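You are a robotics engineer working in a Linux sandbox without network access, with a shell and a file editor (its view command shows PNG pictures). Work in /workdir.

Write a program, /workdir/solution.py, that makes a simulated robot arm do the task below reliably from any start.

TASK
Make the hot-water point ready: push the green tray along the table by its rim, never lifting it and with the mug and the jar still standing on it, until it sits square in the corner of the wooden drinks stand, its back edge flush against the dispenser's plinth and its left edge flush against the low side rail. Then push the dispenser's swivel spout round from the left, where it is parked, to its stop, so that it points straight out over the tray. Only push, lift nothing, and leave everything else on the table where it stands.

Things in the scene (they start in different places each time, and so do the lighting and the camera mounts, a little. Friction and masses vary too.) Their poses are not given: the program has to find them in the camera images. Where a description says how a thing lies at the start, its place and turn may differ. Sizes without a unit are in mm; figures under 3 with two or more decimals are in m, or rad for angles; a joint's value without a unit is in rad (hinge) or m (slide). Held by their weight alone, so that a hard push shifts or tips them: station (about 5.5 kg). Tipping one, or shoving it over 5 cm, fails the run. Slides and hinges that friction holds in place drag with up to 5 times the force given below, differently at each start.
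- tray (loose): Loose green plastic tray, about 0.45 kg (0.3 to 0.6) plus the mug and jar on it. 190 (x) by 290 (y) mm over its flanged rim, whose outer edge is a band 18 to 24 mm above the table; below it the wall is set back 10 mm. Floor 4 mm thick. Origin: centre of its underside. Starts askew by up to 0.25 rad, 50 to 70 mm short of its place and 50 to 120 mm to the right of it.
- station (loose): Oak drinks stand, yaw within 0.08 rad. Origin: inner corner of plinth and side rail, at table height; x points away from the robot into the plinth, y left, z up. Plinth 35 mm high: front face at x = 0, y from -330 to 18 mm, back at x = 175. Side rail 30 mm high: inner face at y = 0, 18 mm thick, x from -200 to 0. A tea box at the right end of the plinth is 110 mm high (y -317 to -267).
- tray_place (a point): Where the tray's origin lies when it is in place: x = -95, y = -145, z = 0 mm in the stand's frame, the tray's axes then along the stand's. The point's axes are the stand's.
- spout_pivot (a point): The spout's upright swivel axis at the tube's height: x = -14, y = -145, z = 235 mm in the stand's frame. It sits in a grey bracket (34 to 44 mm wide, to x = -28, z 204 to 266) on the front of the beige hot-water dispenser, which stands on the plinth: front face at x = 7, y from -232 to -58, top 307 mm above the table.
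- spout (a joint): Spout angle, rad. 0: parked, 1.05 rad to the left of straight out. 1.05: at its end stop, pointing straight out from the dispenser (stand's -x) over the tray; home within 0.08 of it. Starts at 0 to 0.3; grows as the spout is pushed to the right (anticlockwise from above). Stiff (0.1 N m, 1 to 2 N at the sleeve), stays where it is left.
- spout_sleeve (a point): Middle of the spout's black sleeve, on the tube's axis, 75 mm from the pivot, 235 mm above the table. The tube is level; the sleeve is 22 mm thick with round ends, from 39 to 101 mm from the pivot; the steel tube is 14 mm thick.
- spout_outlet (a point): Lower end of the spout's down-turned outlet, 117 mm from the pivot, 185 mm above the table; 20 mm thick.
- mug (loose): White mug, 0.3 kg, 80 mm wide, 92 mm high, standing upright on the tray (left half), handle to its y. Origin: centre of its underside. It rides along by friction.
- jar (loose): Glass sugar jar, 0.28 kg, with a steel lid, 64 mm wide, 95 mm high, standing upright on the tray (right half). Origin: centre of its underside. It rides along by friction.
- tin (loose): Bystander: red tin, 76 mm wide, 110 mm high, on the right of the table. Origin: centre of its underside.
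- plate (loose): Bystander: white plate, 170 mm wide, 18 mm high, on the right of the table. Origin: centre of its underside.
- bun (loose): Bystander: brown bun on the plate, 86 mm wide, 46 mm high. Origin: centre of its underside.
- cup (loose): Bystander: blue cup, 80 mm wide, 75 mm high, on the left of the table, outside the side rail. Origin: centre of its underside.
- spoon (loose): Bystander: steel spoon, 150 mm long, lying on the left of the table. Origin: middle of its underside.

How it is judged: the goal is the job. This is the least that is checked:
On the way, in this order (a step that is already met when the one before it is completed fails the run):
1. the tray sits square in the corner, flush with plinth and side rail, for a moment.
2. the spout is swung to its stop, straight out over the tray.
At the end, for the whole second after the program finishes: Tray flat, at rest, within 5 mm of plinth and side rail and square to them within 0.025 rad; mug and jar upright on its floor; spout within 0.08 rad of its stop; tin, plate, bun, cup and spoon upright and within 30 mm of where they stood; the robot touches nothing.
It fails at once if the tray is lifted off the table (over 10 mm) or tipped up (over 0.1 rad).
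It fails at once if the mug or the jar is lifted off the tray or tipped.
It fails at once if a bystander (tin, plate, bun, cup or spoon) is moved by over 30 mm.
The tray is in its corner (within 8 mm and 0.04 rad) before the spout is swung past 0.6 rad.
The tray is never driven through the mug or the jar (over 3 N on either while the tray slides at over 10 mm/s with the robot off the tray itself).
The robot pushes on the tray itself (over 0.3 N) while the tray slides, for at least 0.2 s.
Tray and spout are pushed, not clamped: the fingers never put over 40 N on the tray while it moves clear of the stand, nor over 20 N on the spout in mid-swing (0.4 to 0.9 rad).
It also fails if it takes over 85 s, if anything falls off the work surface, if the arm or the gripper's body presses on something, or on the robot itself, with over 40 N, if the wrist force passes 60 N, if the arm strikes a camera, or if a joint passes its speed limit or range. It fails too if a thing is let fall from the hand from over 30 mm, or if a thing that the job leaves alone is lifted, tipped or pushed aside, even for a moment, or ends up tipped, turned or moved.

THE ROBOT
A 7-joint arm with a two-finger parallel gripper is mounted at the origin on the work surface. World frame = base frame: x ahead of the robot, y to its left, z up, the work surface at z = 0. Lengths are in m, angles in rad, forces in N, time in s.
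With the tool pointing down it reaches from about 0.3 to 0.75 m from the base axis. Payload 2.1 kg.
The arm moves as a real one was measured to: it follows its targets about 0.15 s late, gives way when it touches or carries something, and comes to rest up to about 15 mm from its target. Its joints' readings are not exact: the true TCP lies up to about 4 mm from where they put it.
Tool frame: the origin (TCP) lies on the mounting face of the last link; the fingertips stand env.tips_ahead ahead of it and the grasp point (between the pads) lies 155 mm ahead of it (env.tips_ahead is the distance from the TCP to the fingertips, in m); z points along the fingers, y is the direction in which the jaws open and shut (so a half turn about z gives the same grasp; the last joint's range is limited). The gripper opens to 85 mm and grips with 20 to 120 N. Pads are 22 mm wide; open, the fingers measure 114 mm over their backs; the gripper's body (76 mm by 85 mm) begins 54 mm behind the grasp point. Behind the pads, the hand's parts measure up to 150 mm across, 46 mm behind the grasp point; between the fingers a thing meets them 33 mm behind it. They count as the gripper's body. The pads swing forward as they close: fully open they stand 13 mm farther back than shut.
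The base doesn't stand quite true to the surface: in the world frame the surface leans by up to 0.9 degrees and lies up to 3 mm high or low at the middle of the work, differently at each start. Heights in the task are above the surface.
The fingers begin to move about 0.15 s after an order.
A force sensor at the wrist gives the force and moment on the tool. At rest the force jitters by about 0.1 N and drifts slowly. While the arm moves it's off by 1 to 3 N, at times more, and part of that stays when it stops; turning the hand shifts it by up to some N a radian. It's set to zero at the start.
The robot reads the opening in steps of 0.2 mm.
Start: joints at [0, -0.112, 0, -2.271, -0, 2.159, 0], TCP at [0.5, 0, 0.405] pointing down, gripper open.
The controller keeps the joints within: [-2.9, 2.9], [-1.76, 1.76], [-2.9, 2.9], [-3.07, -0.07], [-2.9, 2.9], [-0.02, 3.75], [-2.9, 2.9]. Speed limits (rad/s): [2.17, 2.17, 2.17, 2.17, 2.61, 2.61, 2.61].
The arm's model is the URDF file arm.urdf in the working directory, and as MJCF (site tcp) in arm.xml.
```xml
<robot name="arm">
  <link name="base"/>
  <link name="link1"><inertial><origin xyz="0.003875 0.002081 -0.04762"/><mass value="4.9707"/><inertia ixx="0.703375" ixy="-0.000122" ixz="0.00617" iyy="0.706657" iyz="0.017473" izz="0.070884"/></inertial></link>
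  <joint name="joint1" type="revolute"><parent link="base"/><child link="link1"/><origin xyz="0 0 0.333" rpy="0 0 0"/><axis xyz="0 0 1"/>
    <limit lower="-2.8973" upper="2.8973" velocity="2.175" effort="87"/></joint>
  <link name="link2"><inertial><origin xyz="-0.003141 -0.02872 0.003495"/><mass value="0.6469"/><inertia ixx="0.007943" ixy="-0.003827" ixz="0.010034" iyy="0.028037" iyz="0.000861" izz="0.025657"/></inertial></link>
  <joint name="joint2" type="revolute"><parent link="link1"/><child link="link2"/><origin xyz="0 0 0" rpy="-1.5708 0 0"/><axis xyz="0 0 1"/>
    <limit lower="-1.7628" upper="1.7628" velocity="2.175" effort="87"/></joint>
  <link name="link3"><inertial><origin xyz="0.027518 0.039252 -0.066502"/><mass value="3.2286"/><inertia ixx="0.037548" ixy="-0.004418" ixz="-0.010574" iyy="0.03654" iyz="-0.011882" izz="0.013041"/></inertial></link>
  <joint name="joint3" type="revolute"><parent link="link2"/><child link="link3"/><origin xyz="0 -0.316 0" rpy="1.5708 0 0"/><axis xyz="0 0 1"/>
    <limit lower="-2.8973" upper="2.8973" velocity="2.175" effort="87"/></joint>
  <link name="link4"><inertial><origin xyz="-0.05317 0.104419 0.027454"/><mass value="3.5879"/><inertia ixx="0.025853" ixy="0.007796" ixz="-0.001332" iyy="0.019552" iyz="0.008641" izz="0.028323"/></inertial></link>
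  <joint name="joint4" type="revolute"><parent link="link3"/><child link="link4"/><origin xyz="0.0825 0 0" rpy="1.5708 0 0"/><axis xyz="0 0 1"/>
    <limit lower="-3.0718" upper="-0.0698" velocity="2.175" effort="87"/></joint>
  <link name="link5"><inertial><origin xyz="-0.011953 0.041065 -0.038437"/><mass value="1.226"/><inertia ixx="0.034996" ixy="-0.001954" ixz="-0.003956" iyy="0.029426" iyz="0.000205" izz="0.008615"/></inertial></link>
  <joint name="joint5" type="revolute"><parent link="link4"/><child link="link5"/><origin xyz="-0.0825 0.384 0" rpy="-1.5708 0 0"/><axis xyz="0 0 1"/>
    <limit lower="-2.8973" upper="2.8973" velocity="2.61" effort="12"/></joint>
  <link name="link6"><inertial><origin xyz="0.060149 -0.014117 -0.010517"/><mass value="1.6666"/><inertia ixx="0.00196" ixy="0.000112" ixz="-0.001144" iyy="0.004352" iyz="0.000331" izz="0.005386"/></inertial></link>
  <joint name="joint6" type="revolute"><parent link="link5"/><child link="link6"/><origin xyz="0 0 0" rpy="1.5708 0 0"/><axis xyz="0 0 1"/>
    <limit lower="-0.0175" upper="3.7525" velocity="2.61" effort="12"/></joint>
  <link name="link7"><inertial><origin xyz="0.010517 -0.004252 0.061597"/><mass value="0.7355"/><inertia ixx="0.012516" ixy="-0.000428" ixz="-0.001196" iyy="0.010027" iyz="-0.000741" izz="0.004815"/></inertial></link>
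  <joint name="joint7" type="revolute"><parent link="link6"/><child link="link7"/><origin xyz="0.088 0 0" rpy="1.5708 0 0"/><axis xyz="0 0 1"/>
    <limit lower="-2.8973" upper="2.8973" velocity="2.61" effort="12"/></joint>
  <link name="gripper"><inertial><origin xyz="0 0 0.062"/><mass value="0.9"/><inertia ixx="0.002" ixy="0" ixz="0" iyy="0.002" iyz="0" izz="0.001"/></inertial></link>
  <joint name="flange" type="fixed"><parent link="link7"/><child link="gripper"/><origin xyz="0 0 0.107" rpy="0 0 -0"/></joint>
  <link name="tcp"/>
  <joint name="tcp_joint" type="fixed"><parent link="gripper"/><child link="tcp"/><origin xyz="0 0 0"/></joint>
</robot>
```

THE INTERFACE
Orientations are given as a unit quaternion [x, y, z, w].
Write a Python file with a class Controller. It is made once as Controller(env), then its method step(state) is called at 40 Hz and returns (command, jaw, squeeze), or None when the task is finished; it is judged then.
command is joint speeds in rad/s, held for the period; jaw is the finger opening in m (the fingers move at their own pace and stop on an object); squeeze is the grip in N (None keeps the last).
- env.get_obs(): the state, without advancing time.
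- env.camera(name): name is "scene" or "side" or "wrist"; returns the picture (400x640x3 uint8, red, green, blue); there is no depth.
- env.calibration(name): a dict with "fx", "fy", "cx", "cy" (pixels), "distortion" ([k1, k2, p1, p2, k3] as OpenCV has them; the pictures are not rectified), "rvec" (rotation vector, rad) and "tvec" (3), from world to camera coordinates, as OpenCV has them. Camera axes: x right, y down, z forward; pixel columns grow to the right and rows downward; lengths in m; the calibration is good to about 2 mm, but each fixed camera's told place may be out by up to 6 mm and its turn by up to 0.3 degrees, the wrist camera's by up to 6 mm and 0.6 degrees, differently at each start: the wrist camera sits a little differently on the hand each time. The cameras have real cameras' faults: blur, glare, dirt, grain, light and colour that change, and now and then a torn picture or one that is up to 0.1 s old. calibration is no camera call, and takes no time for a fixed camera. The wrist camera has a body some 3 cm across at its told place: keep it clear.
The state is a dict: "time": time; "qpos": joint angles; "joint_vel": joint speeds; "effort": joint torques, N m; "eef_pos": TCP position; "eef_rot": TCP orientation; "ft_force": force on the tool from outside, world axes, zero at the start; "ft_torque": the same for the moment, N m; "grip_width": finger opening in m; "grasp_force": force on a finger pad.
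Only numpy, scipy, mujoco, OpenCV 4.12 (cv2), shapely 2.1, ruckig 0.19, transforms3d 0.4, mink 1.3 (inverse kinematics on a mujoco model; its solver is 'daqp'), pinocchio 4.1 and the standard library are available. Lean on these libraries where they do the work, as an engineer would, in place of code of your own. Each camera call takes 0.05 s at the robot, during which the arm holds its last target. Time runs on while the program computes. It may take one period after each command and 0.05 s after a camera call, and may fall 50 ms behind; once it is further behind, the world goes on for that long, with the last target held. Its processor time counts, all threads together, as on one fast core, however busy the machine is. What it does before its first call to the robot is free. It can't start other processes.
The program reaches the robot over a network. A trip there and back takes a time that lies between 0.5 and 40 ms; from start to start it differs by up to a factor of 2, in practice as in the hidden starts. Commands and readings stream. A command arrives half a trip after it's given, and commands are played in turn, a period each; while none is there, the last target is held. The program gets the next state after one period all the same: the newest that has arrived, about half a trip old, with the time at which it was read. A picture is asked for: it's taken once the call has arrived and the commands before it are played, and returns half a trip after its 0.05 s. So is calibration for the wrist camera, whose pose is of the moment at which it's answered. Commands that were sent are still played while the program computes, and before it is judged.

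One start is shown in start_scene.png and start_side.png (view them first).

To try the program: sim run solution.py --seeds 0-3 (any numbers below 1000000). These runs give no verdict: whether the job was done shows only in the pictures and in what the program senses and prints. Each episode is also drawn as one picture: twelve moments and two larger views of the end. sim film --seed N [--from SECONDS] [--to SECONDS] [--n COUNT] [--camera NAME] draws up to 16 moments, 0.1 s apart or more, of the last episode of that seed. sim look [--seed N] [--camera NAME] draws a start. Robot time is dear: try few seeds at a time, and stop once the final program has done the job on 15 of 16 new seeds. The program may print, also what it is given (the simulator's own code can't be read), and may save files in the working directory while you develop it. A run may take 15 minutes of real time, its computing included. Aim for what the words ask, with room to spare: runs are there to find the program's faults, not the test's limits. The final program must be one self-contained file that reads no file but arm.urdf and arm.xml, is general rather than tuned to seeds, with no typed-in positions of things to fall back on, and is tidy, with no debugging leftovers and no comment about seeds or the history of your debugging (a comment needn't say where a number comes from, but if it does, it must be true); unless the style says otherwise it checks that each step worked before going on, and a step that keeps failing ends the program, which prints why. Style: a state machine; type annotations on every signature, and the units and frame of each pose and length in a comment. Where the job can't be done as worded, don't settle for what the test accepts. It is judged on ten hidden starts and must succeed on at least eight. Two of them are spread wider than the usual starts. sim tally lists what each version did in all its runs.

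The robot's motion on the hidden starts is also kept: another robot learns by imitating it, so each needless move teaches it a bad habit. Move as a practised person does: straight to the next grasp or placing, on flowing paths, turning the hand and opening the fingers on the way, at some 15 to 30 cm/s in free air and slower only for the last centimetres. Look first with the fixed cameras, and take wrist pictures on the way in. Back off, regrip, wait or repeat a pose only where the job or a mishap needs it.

View /workdir/start_scene.png

View /workdir/start_side.png

```bash
cd /workdir; ls -la; cat arm.xml; sim --help; nproc; python -V
```

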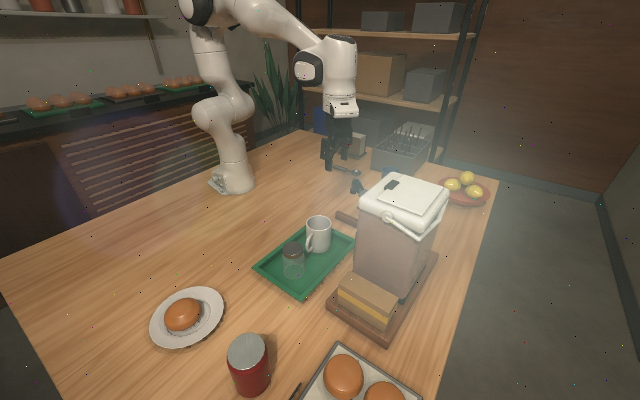

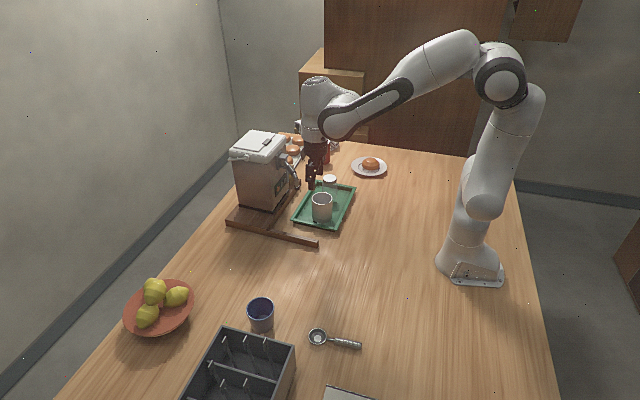

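```text
total 772
drwxr-xr-x  3 agent agent   4096 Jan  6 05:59 .
drwxr-xr-x 23 root  root    4096 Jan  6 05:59 ..
-rw-r--r--  1 agent agent   3558 Jan  1  1970 arm.urdf
-rw-r--r--  1 agent agent   2530 Jan  1  1970 arm.xml
drwxr-xr-x  2 agent agent   4096 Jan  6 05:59 pics
-rw-r--r--  1 agent agent 352161 Jan  1  1970 start_scene.png
-rw-r--r--  1 agent agent 417530 Jan  1  1970 start_side.png
<mujoco model="arm">
  <compiler angle="radian" eulerseq="XYZ"/>
  <worldbody>
    <body name="link1" pos="0 0 0.333" euler="0 0 0">
      <joint name="joint1" axis="0 0 1" range="-2.8973 2.8973" armature="0.135"/>
      <inertial pos="0.003875 0.002081 -0.04762" mass="4.9707" fullinertia="0.703375 0.706657 0.070884 -0.000122 0.00617 0.017473"/>
      <body name="link2" pos="0 0 0" euler="-1.5708 0 0">
        <joint name="joint2" axis="0 0 1" range="-1.7628 1.7628" armature="0.271"/>
        <inertial pos="-0.003141 -0.02872 0.003495" mass="0.6469" fullinertia="0.007943 0.028037 0.025657 -0.003827 0.010034 0.000861"/>
        <body name="link3" pos="0 -0.316 0" euler="1.5708 0 0">
          <joint name="joint3" axis="0 0 1" range="-2.8973 2.8973" armature="0.0984"/>
          <inertial pos="0.027518 0.039252 -0.066502" mass="3.2286" fullinertia="0.037548 0.03654 0.013041 -0.004418 -0.010574 -0.011882"/>
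          <body name="link4" pos="0.0825 0 0" euler="1.5708 0 0">
            <joint name="joint4" axis="0 0 1" range="-3.0718 -0.0698" armature="0.0771"/>
            <inertial pos="-0.05317 0.104419 0.027454" mass="3.5879" fullinertia="0.025853 0.019552 0.028323 0.007796 -0.001332 0.008641"/>
            <body name="link5" pos="-0.0825 0.384 0" euler="-1.5708 0 0">
              <joint name="joint5" axis="0 0 1" range="-2.8973 2.8973" armature="0.0378"/>
              <inertial pos="-0.011953 0.041065 -0.038437" mass="1.226" fullinertia="0.034996 0.029426 0.008615 -0.001954 -0.003956 0.000205"/>
              <body name="link6" pos="0 0 0" euler="1.5708 0 0">
                <joint name="joint6" axis="0 0 1" range="-0.0175 3.7525" armature="0.0402"/>
                <inertial pos="0.060149 -0.014117 -0.010517" mass="1.6666" fullinertia="0.00196 0.004352 0.005386 0.000112 -0.001144 0.000331"/>
                <body name="link7" pos="0.088 0 0" euler="1.5708 0 0">
                  <joint name="joint7" axis="0 0 1" range="-2.8973 2.8973" armature="0.0228"/>
                  <inertial pos="0.010517 -0.004252 0.061597" mass="0.7355" fullinertia="0.012516 0.010027 0.004815 -0.000428 -0.001196 -0.000741"/>
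                  <body name="gripper" pos="0 0 0.107" euler="0 0 -0">
                    <inertial pos="0 0 0.062" mass="0.9" diaginertia="0.002 0.002 0.001"/>
                    <site name="tcp" pos="0 0 0"/>
                  </body>
                </body>
              </body>
            </body>
          </body>
        </body>
      </body>
    </body>
  </worldbody>
</mujoco>usage: sim [-h] {run,look,film,tally} ...

positional arguments:
  {run,look,film,tally}

options:
  -h, --help            show this help message and exit
4
Python 3.13.15
```

```bash
cd /workdir; sim run --help; sim look --help; sim film --help; sim tally --help; ls pics; python -c "import matplotlib; print('mpl')"; pip list 2>/dev/null
```

```bash
cd /workdir; python -c "
import cv2
for n,b in (('scene',(230,130,470,370)),('side',(200,100,400,280))):
    im=cv2.imread(f'start_{n}.png')[b[1]:b[3],b[0]:b[2]]
    cv2.imwrite(f'/tmp/{n}.png',cv2.resize(im,None,fx=5,fy=5,interpolation=cv2.INTER_CUBIC))
"
```

View /tmp/scene.png

View /tmp/side.png

```text
usage: sim run [-h] [--seeds SEEDS] [--film] program

positional arguments:
  program

options:
  -h, --help     show this help message and exit
  --seeds SEEDS
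  --film
usage: sim look [-h] [--seed SEED] [--camera CAMERA]

options:
  -h, --help       show this help message and exit
  --seed SEED
  --camera CAMERA
usage: sim film [-h] [--seed SEED] [--from START] [--to STOP] [--n N]
                [--camera CAMERA]

options:
  -h, --help       show this help message and exit
  --seed SEED
  --from START
  --to STOP
  --n N
  --camera CAMERA
usage: sim tally [-h] [program]

positional arguments:
  program

options:
  -h, --help  show this help message and exit
Traceback (most recent call last):
  File "<string>", line 1, in <module>
    import matplotlib; print('mpl')
    ^^^^^^^^^^^^^^^^^
ModuleNotFoundError: No module named 'matplotlib'
```

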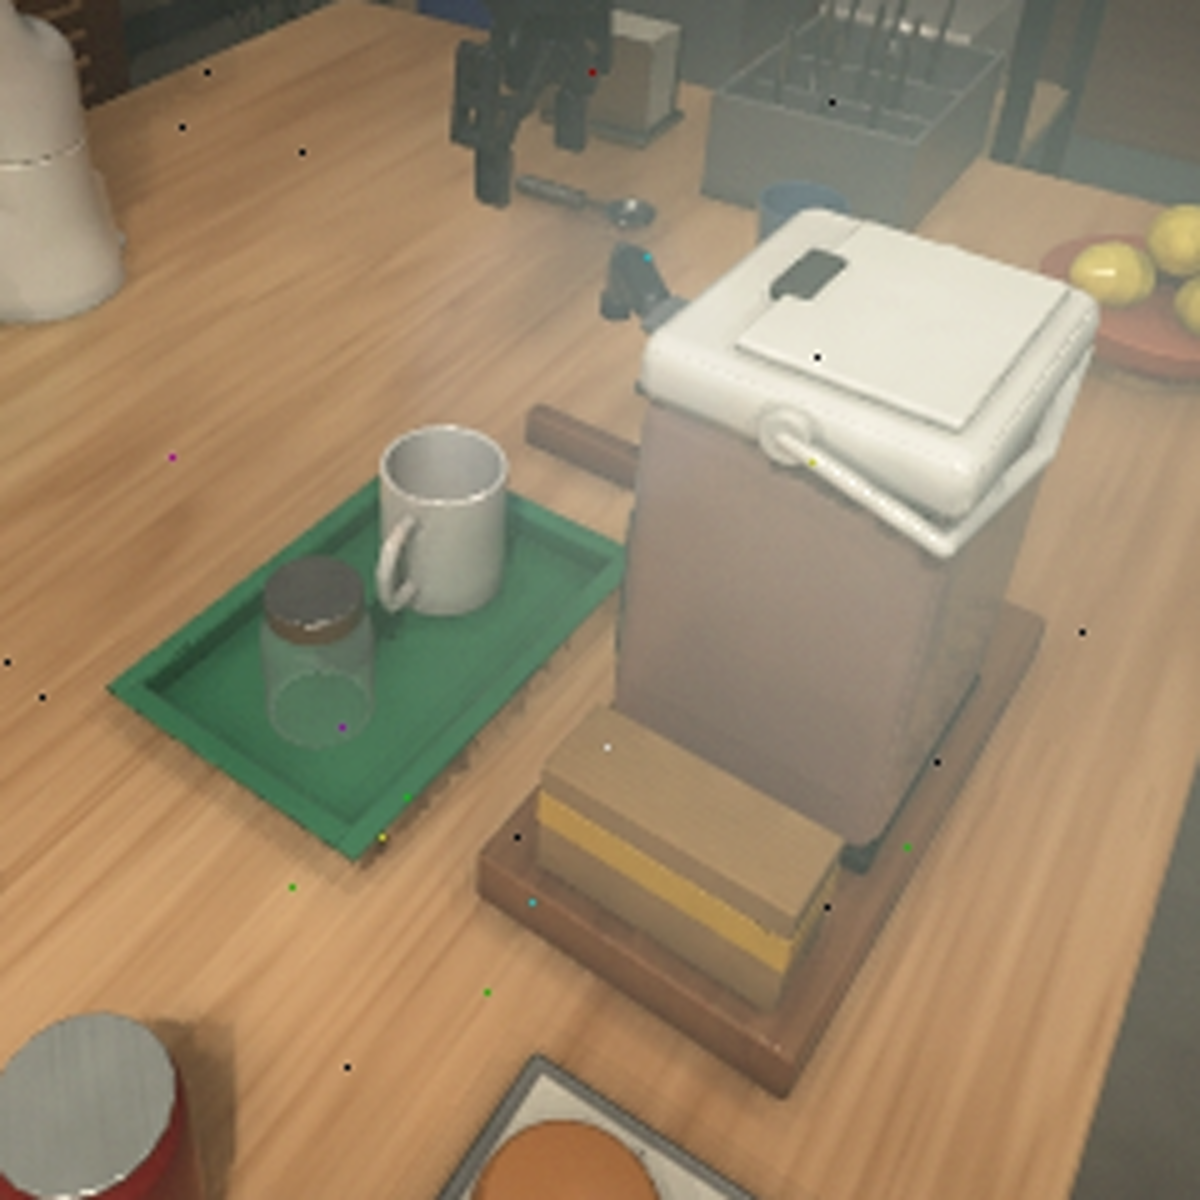

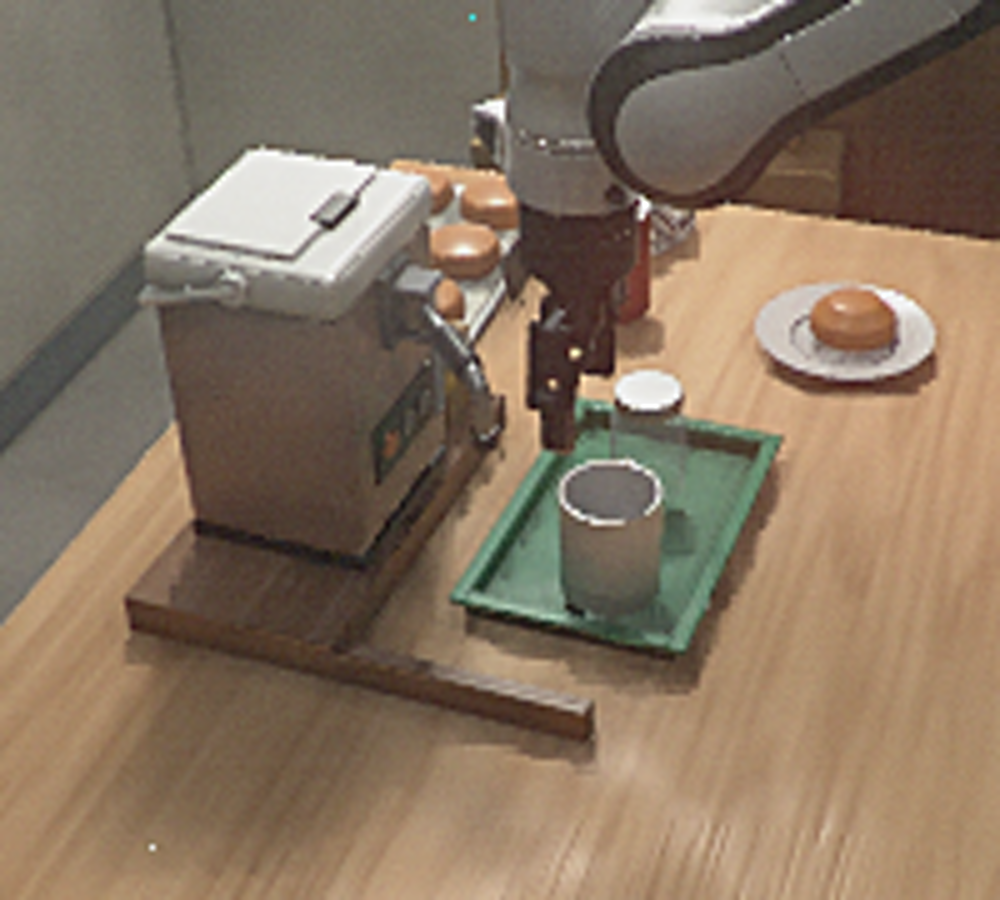

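```bash
cd /workdir; mkdir -p data dev; cat > dev/capture.py <<'E'
import pickle, time, os, glob
import numpy as np
class Controller:
    def __init__(self, env):
        self.env=env
    def step(self, s):
        e=self.env
        d={'state':s,'tips':e.tips_ahead}
        for n in ('scene','side','wrist'):
            d[n]=[e.camera(n) for _ in range(2)]
            d[n+'_cal']=e.calibration(n)
        k=len(glob.glob('/workdir/data/cap_*.pkl'))
        name='/workdir/data/cap_%d.pkl'%int(abs(d['scene_cal']['tvec'][0])*1e7)
        pickle.dump(d,open(name,'wb'))
        print(name,e.tips_ahead,s,e.get_obs()['time'])
        for n in ('scene','side','wrist'): print(n,d[n+'_cal'])
        return None
E
time sim run dev/capture.py --seeds 0-7; ls data pics
```

```text
seed 0: ran (1.71 s)
  peaks (forces smoothed over 0.04 s; joint_speed as a share of its limit): {'wrist_N': 0.04, 'joint_speed': 0.0}
  printed:
    /workdir/data/cap_3814394.pkl 0.1734 {'time': 0.0, 'qpos': array([-1.23683611e-06, -1.10952609e-01,  2.67405830e-06, -2.27078692e+00,
           -2.42470143e-07,  2.15934814e+00,  2.51593073e-06]), 'joint_vel': array([-0.00302649, -0.00099263, -0.00236807, -0.00023017,  0.00162461,
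            0.00515172,  0.00042484]), 'effort': array([ -0.25224771, -26.30728911,  -0.33885179,  22.55955476,
             0.57671811,   2.48924457,  -0.03490125]), 'eef_pos': array([5.00071965e-01, 7.21902079e-07, 4.04410146e-01]), 'eef_rot': array([ 9.99999970e-01, -4.80282521e-07, -2.43084396e-04,  2.49341525e-07]), 'ft_force': array([0., 0., 0.]), 'ft_torque': array([-0.00153233, -0.00099117, -0.00230487]), 'grasp_force': 0.0, 'grip_width': 0.085314} 0.4
    scene {'fx': 273.99999999999994, 'fy': 273.99999999999994, 'cx': 319.5, 'cy': 199.5, 'distortion': array([-0.0076,  0.0103,  0.    ,  0.    ,  0.    ]), 'rvec': array([ 2.11589238,  0.61418623, -0.31124555]), 'tvec': array([-0.38143946, -0.0629444 ,  1.21334552])}
    side {'fx': 366.35, 'fy': 366.46, 'cx': 321.98, 'cy': 193.03, 'distortion': array([-0.0326 ,  0.03686, -0.00016, -0.00024, -0.01284]), 'rvec': array([ 0.401899  , -2.67552127,  1.34991548]), 'tvec': array([0.45814399, 0.25805102, 1.23439145])}
    wrist {'fx': 224.66666666666666, 'fy': 240.29999999999998, 'cx': 319.23333333333335, 'cy': 198.4333333333333, 'distortion': array([0., 0., 0., 0., 0.]), 'rvec': array([-2.06624322, -2.06723134, -0.30019023]), 'tvec': array([-0.00578466, -0.51512346,  0.23723114])}
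seed 1: ran (1.72 s)
  peaks (forces smoothed over 0.04 s; joint_speed as a share of its limit): {'wrist_N': 0.04, 'joint_speed': 0.0}
  printed:
    /workdir/data/cap_3904817.pkl 0.1734 {'time': 0.0, 'qpos': array([ 3.17890754e-07, -1.10934946e-01,  5.69669937e-07, -2.27077818e+00,
            2.56339284e-07,  2.15935627e+00, -5.04691288e-07]), 'joint_vel': array([-0.00264806, -0.00019627,  0.00366448,  0.0033869 ,  0.00221899,
            0.00238051,  0.00154226]), 'effort': array([-1.96498369e-02, -2.59673418e+01, -7.03732622e-02,  2.27046222e+01,
            6.13809799e-01,  2.52719353e+00, -3.57488274e-02]), 'eef_pos': array([5.00076299e-01, 4.56890208e-07, 4.04405991e-01]), 'eef_rot': array([ 9.99999970e-01,  6.23186313e-07, -2.43478539e-04, -7.50070560e-08]), 'ft_force': array([0., 0., 0.]), 'ft_torque': array([ 0.00227447, -0.00520389,  0.00153962]), 'grasp_force': 0.0, 'grip_width': 0.085314} 0.4083
    scene {'fx': 273.99999999999994, 'fy': 273.99999999999994, 'cx': 319.5, 'cy': 199.5, 'distortion': array([-0.0076,  0.0103,  0.    ,  0.    ,  0.    ]), 'rvec': array([ 2.07462565,  0.58214143, -0.32425589]), 'tvec': array([-0.39048173, -0.04209599,  1.20636137])}
    side {'fx': 366.35, 'fy': 366.46, 'cx': 321.98, 'cy': 193.03, 'distortion': array([-0.0326 ,  0.03686, -0.00016, -0.00024, -0.01284]), 'rvec': array([ 0.35018413, -2.67985021,  1.34620337]), 'tvec': array([0.46870602, 0.23519997, 1.25864642])}
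    wrist {'fx': 224.66666666666666, 'fy': 240.29999999999998, 'cx': 319.23333333333335, 'cy': 198.4333333333333, 'distortion': array([0., 0., 0., 0., 0.]), 'rvec': array([-2.06624468, -2.06723161, -0.30018863]), 'tvec': array([-0.00578663, -0.51512515,  0.23722288])}
seed 2: ran (1.72 s)
  peaks (forces smoothed over 0.04 s; joint_speed as a share of its limit): {'wrist_N': 0.08, 'joint_speed': 0.0}
  printed:
    /workdir/data/cap_3791027.pkl 0.1734 {'time': 0.0, 'qpos': array([ 2.27333489e-06, -1.10954541e-01,  1.40592460e-06, -2.27078901e+00,
           -1.46001470e-06,  2.15935234e+00,  4.55779624e-07]), 'joint_vel': array([ 0.00209142,  0.00156414,  0.00196652, -0.00254784,  0.00128911,
            0.00065172,  0.00036083]), 'effort': array([ -0.30380578, -26.3767381 ,  -0.42984005,  22.53347059,
             0.58449321,   2.48553216,  -0.07178275]), 'eef_pos': array([5.00071752e-01, 1.78807878e-06, 4.04410537e-01]), 'eef_rot': array([ 9.99999971e-01,  2.01281617e-06, -2.41064173e-04,  6.85415211e-07]), 'ft_force': array([0., 0., 0.]), 'ft_torque': array([ 0.00057282,  0.00298843, -0.00162761]), 'grasp_force': 0.0, 'grip_width': 0.085314} 0.4167
    scene {'fx': 273.99999999999994, 'fy': 273.99999999999994, 'cx': 319.5, 'cy': 199.5, 'distortion': array([-0.0076,  0.0103,  0.    ,  0.    ,  0.    ]), 'rvec': array([ 2.11799171,  0.61321684, -0.33531569]), 'tvec': array([-0.37910275, -0.07519305,  1.21396145])}
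    side {'fx': 366.35, 'fy': 366.46, 'cx': 321.98, 'cy': 193.03, 'distortion': array([-0.0326 ,  0.03686, -0.00016, -0.00024, -0.01284]), 'rvec': array([ 0.39268967, -2.67174016,  1.32701078]), 'tvec': array([0.47402617, 0.25681562, 1.26583852])}
    wrist {'fx': 224.66666666666666, 'fy': 240.29999999999998, 'cx': 319.23333333333335, 'cy': 198.4333333333333, 'distortion': array([0., 0., 0., 0., 0.]), 'rvec': array([-2.06624321, -2.06723071, -0.30019057]), 'tvec': array([-0.00577946, -0.51511148,  0.23721863])}
seed 3: ran (1.69 s)
  peaks (forces smoothed over 0.04 s; joint_speed as a share of its limit): {'wrist_N': 0.04, 'joint_speed': 0.0}
  printed:
    /workdir/data/cap_3796162.pkl 0.1734 {'time': 0.0, 'qpos': array([ 9.68638359e-07, -1.10968151e-01, -2.87981839e-07, -2.27079864e+00,
            2.15875847e-06,  2.15934539e+00,  1.02720742e-06]), 'joint_vel': array([ 3.54614171e-04,  1.55530041e-03, -3.49865751e-04, -1.46598987e-03,
            3.60871571e-04, -2.02398311e-03,  4.90434069e-05]), 'effort': array([ -0.09442891, -26.66831199,  -0.22396292,  22.39525368,
             0.58009089,   2.47970009,  -0.02909826]), 'eef_pos': array([5.00067610e-01, 4.25642320e-07, 4.04412366e-01]), 'eef_rot': array([ 9.99999971e-01, -7.71826235e-07, -2.42549788e-04, -9.13363421e-07]), 'ft_force': array([0., 0., 0.]), 'ft_torque': array([-0.00151376, -0.0021044 , -0.00321799]), 'grasp_force': 0.0, 'grip_width': 0.085314} 0.3833
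    scene {'fx': 273.99999999999994, 'fy': 273.99999999999994, 'cx': 319.5, 'cy': 199.5, 'distortion': array([-0.0076,  0.0103,  0.    ,  0.    ,  0.    ]), 'rvec': array([ 2.11869485,  0.62790236, -0.30889663]), 'tvec': array([-0.37961624, -0.0884373 ,  1.21710158])}
    side {'fx': 366.35, 'fy': 366.46, 'cx': 321.98, 'cy': 193.03, 'distortion': array([-0.0326 ,  0.03686, -0.00016, -0.00024, -0.01284]), 'rvec': array([ 0.37110033, -2.64038365,  1.38505068]), 'tvec': array([0.44517229, 0.25941674, 1.24490062])}
    wrist {'fx': 224.66666666666666, 'fy': 240.29999999999998, 'cx': 319.23333333333335, 'cy': 198.4333333333333, 'distortion': array([0., 0., 0., 0., 0.]), 'rvec': array([-2.06624376, -2.06723141, -0.30018968]), 'tvec': array([-0.00578258, -0.51511669,  0.23723345])}
seed 4: ran (1.67 s)
  peaks (forces smoothed over 0.04 s; joint_speed as a share of its limit): {'wrist_N': 0.03, 'joint_speed': 0.0}
  printed:
    /workdir/data/cap_3700660.pkl 0.1734 {'time': 0.0, 'qpos': array([ 5.59888688e-07, -1.10939096e-01,  1.01239311e-06, -2.27077876e+00,
            4.29109740e-07,  2.15935430e+00, -2.26469565e-06]), 'joint_vel': array([-9.09418976e-04, -1.28090936e-03, -1.27250937e-03,  6.48903082e-04,
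            1.13622610e-03, -9.11115933e-04, -4.19683555e-05]), 'effort': array([  0.03963125, -26.1180751 ,  -0.05984432,  22.63939566,
             0.57531715,   2.55387704,  -0.08068394]), 'eef_pos': array([5.00075645e-01, 8.08376569e-07, 4.04407629e-01]), 'eef_rot': array([ 9.99999971e-01,  1.79620720e-06, -2.42679449e-04, -1.22468314e-07]), 'ft_force': array([0., 0., 0.]), 'ft_torque': array([ 0.00597716, -0.00429304,  0.00641878]), 'grasp_force': 0.0, 'grip_width': 0.085314} 0.3667
    scene {'fx': 273.99999999999994, 'fy': 273.99999999999994, 'cx': 319.5, 'cy': 199.5, 'distortion': array([-0.0076,  0.0103,  0.    ,  0.    ,  0.    ]), 'rvec': array([ 2.09121786,  0.62086648, -0.35838984]), 'tvec': array([-0.37006607, -0.03227977,  1.21604818])}
    side {'fx': 366.35, 'fy': 366.46, 'cx': 321.98, 'cy': 193.03, 'distortion': array([-0.0326 ,  0.03686, -0.00016, -0.00024, -0.01284]), 'rvec': array([ 0.34986165, -2.70638181,  1.34749305]), 'tvec': array([0.44475305, 0.2551792 , 1.25767551])}
    wrist {'fx': 224.66666666666666, 'fy': 240.29999999999998, 'cx': 319.23333333333335, 'cy': 198.4333333333333, 'distortion': array([0., 0., 0., 0., 0.]), 'rvec': array([-2.06624494, -2.06723144, -0.30018848]), 'tvec': array([-0.00579008, -0.51512689,  0.23722331])}
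seed 5: ran (1.7 s)
  peaks (forces smoothed over 0.04 s; joint_speed as a share of its limit): {'wrist_N': 0.04, 'joint_speed': 0.0}
  printed:
    /workdir/data/cap_3999150.pkl 0.1734 {'time': 0.0, 'qpos': array([ 8.25036143e-07, -1.10952657e-01,  7.44511614e-07, -2.27078926e+00,
            8.54218860e-07,  2.15934927e+00, -2.95890364e-06]), 'joint_vel': array([-0.00132969, -0.00250197,  0.00120597,  0.00010607,  0.00156285,
           -0.00385153, -0.00199438]), 'effort': array([-3.46165283e-01, -2.63387474e+01, -4.67757217e-01,  2.25111818e+01,
            5.62497390e-01,  2.48311431e+00, -2.06248206e-02]), 'eef_pos': array([5.00071493e-01, 8.22774223e-07, 4.04409209e-01]), 'eef_rot': array([ 9.99999970e-01,  2.02472683e-06, -2.43667812e-04, -3.14140051e-07]), 'ft_force': array([0., 0., 0.]), 'ft_torque': array([-0.00050514,  0.0013521 ,  0.00216742]), 'grasp_force': 0.0, 'grip_width': 0.085314} 0.3917
    scene {'fx': 273.99999999999994, 'fy': 273.99999999999994, 'cx': 319.5, 'cy': 199.5, 'distortion': array([-0.0076,  0.0103,  0.    ,  0.    ,  0.    ]), 'rvec': array([ 2.08735506,  0.60579077, -0.2934902 ]), 'tvec': array([-0.39991503, -0.05983547,  1.20953548])}
    side {'fx': 366.35, 'fy': 366.46, 'cx': 321.98, 'cy': 193.03, 'distortion': array([-0.0326 ,  0.03686, -0.00016, -0.00024, -0.01284]), 'rvec': array([ 0.34282041, -2.6603956 ,  1.33814146]), 'tvec': array([0.46253179, 0.2516994 , 1.25220281])}
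    wrist {'fx': 224.66666666666666, 'fy': 240.29999999999998, 'cx': 319.23333333333335, 'cy': 198.4333333333333, 'distortion': array([0., 0., 0., 0., 0.]), 'rvec': array([-2.06624339, -2.06723077, -0.3001903 ]), 'tvec': array([-0.00577787, -0.51511267,  0.23722162])}
seed 6: ran (1.72 s)
  peaks (forces smoothed over 0.04 s; joint_speed as a share of its limit): {'wrist_N': 0.03, 'joint_speed': 0.0}
  printed:
    /workdir/data/cap_3893591.pkl 0.1734 {'time': 0.0, 'qpos': array([-1.19164002e-06, -1.10939008e-01,  6.14807209e-07, -2.27077902e+00,
           -2.02566913e-06,  2.15935665e+00, -2.15526453e-07]), 'joint_vel': array([ 0.00027713, -0.00151516, -0.00099594,  0.00072939,  0.00044778,
           -0.0002072 ,  0.00036721]), 'effort': array([ -0.0721173 , -26.01321244,  -0.1824357 ,  22.65531005,
             0.55366147,   2.53042885,  -0.05939247]), 'eef_pos': array([ 5.00075838e-01, -3.66803768e-07,  4.04407675e-01]), 'eef_rot': array([ 9.99999971e-01,  3.79941892e-07, -2.41677020e-04,  8.76216846e-07]), 'ft_force': array([0., 0., 0.]), 'ft_torque': array([0.00262961, 0.00095694, 0.00121963]), 'grasp_force': 0.0, 'grip_width': 0.085314} 0.4083
    scene {'fx': 273.99999999999994, 'fy': 273.99999999999994, 'cx': 319.5, 'cy': 199.5, 'distortion': array([-0.0076,  0.0103,  0.    ,  0.    ,  0.    ]), 'rvec': array([ 2.10114572,  0.59620266, -0.32138081]), 'tvec': array([-0.38935917, -0.04473817,  1.21438758])}
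    side {'fx': 366.35, 'fy': 366.46, 'cx': 321.98, 'cy': 193.03, 'distortion': array([-0.0326 ,  0.03686, -0.00016, -0.00024, -0.01284]), 'rvec': array([ 0.39341178, -2.68229165,  1.37936011]), 'tvec': array([0.4425107 , 0.28254291, 1.24859982])}
    wrist {'fx': 224.66666666666666, 'fy': 240.29999999999998, 'cx': 319.23333333333335, 'cy': 198.4333333333333, 'distortion': array([0., 0., 0., 0., 0.]), 'rvec': array([-2.06624398, -2.06723239, -0.30018864]), 'tvec': array([-0.00578578, -0.51512487,  0.23722503])}
seed 7: ran (1.68 s)
  peaks (forces smoothed over 0.04 s; joint_speed as a share of its limit): {'wrist_N': 0.04, 'joint_speed': 0.0}
  printed:
    /workdir/data/cap_3910463.pkl 0.1734 {'time': 0.0, 'qpos': array([-7.71474260e-07, -1.10959064e-01,  2.35434117e-07, -2.27079503e+00,
            5.94458106e-07,  2.15934733e+00, -3.58694436e-07]), 'joint_vel': array([ 0.00025195,  0.00017425,  0.0032565 , -0.00303425,  0.00052235,
            0.0010667 , -0.00060519]), 'effort': array([ -0.27462636, -26.50924562,  -0.49695579,  22.53279104,
             0.56344702,   2.43739084,  -0.03233589]), 'eef_pos': array([ 5.00069377e-01, -2.43056267e-07,  4.04409631e-01]), 'eef_rot': array([ 9.99999970e-01, -2.54468962e-07, -2.44314044e-04, -2.34253233e-07]), 'ft_force': array([0., 0., 0.]), 'ft_torque': array([-0.0032099 ,  0.00214962,  0.00582346]), 'grasp_force': 0.0, 'grip_width': 0.085314} 0.3833
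    scene {'fx': 273.99999999999994, 'fy': 273.99999999999994, 'cx': 319.5, 'cy': 199.5, 'distortion': array([-0.0076,  0.0103,  0.    ,  0.    ,  0.    ]), 'rvec': array([ 2.09923842,  0.55426946, -0.31652639]), 'tvec': array([-0.39104633, -0.04954276,  1.19329656])}
    side {'fx': 366.35, 'fy': 366.46, 'cx': 321.98, 'cy': 193.03, 'distortion': array([-0.0326 ,  0.03686, -0.00016, -0.00024, -0.01284]), 'rvec': array([ 0.34168738, -2.67821405,  1.29515521]), 'tvec': array([0.45813683, 0.21868047, 1.2476401 ])}
    wrist {'fx': 224.66666666666666, 'fy': 240.29999999999998, 'cx': 319.23333333333335, 'cy': 198.4333333333333, 'distortion': array([0., 0., 0., 0., 0.]), 'rvec': array([-2.06624321, -2.06723061, -0.30019088]), 'tvec': array([-0.00579198, -0.51512503,  0.23722676])}
8 run
data:
cap_3700660.pkl
cap_3791027.pkl
cap_3796162.pkl
cap_3814394.pkl
cap_3893591.pkl
cap_3904817.pkl
cap_3910463.pkl
cap_3999150.pkl

pics:

real	0m33.695s
user	0m0.065s
sys	0m0.024s
```

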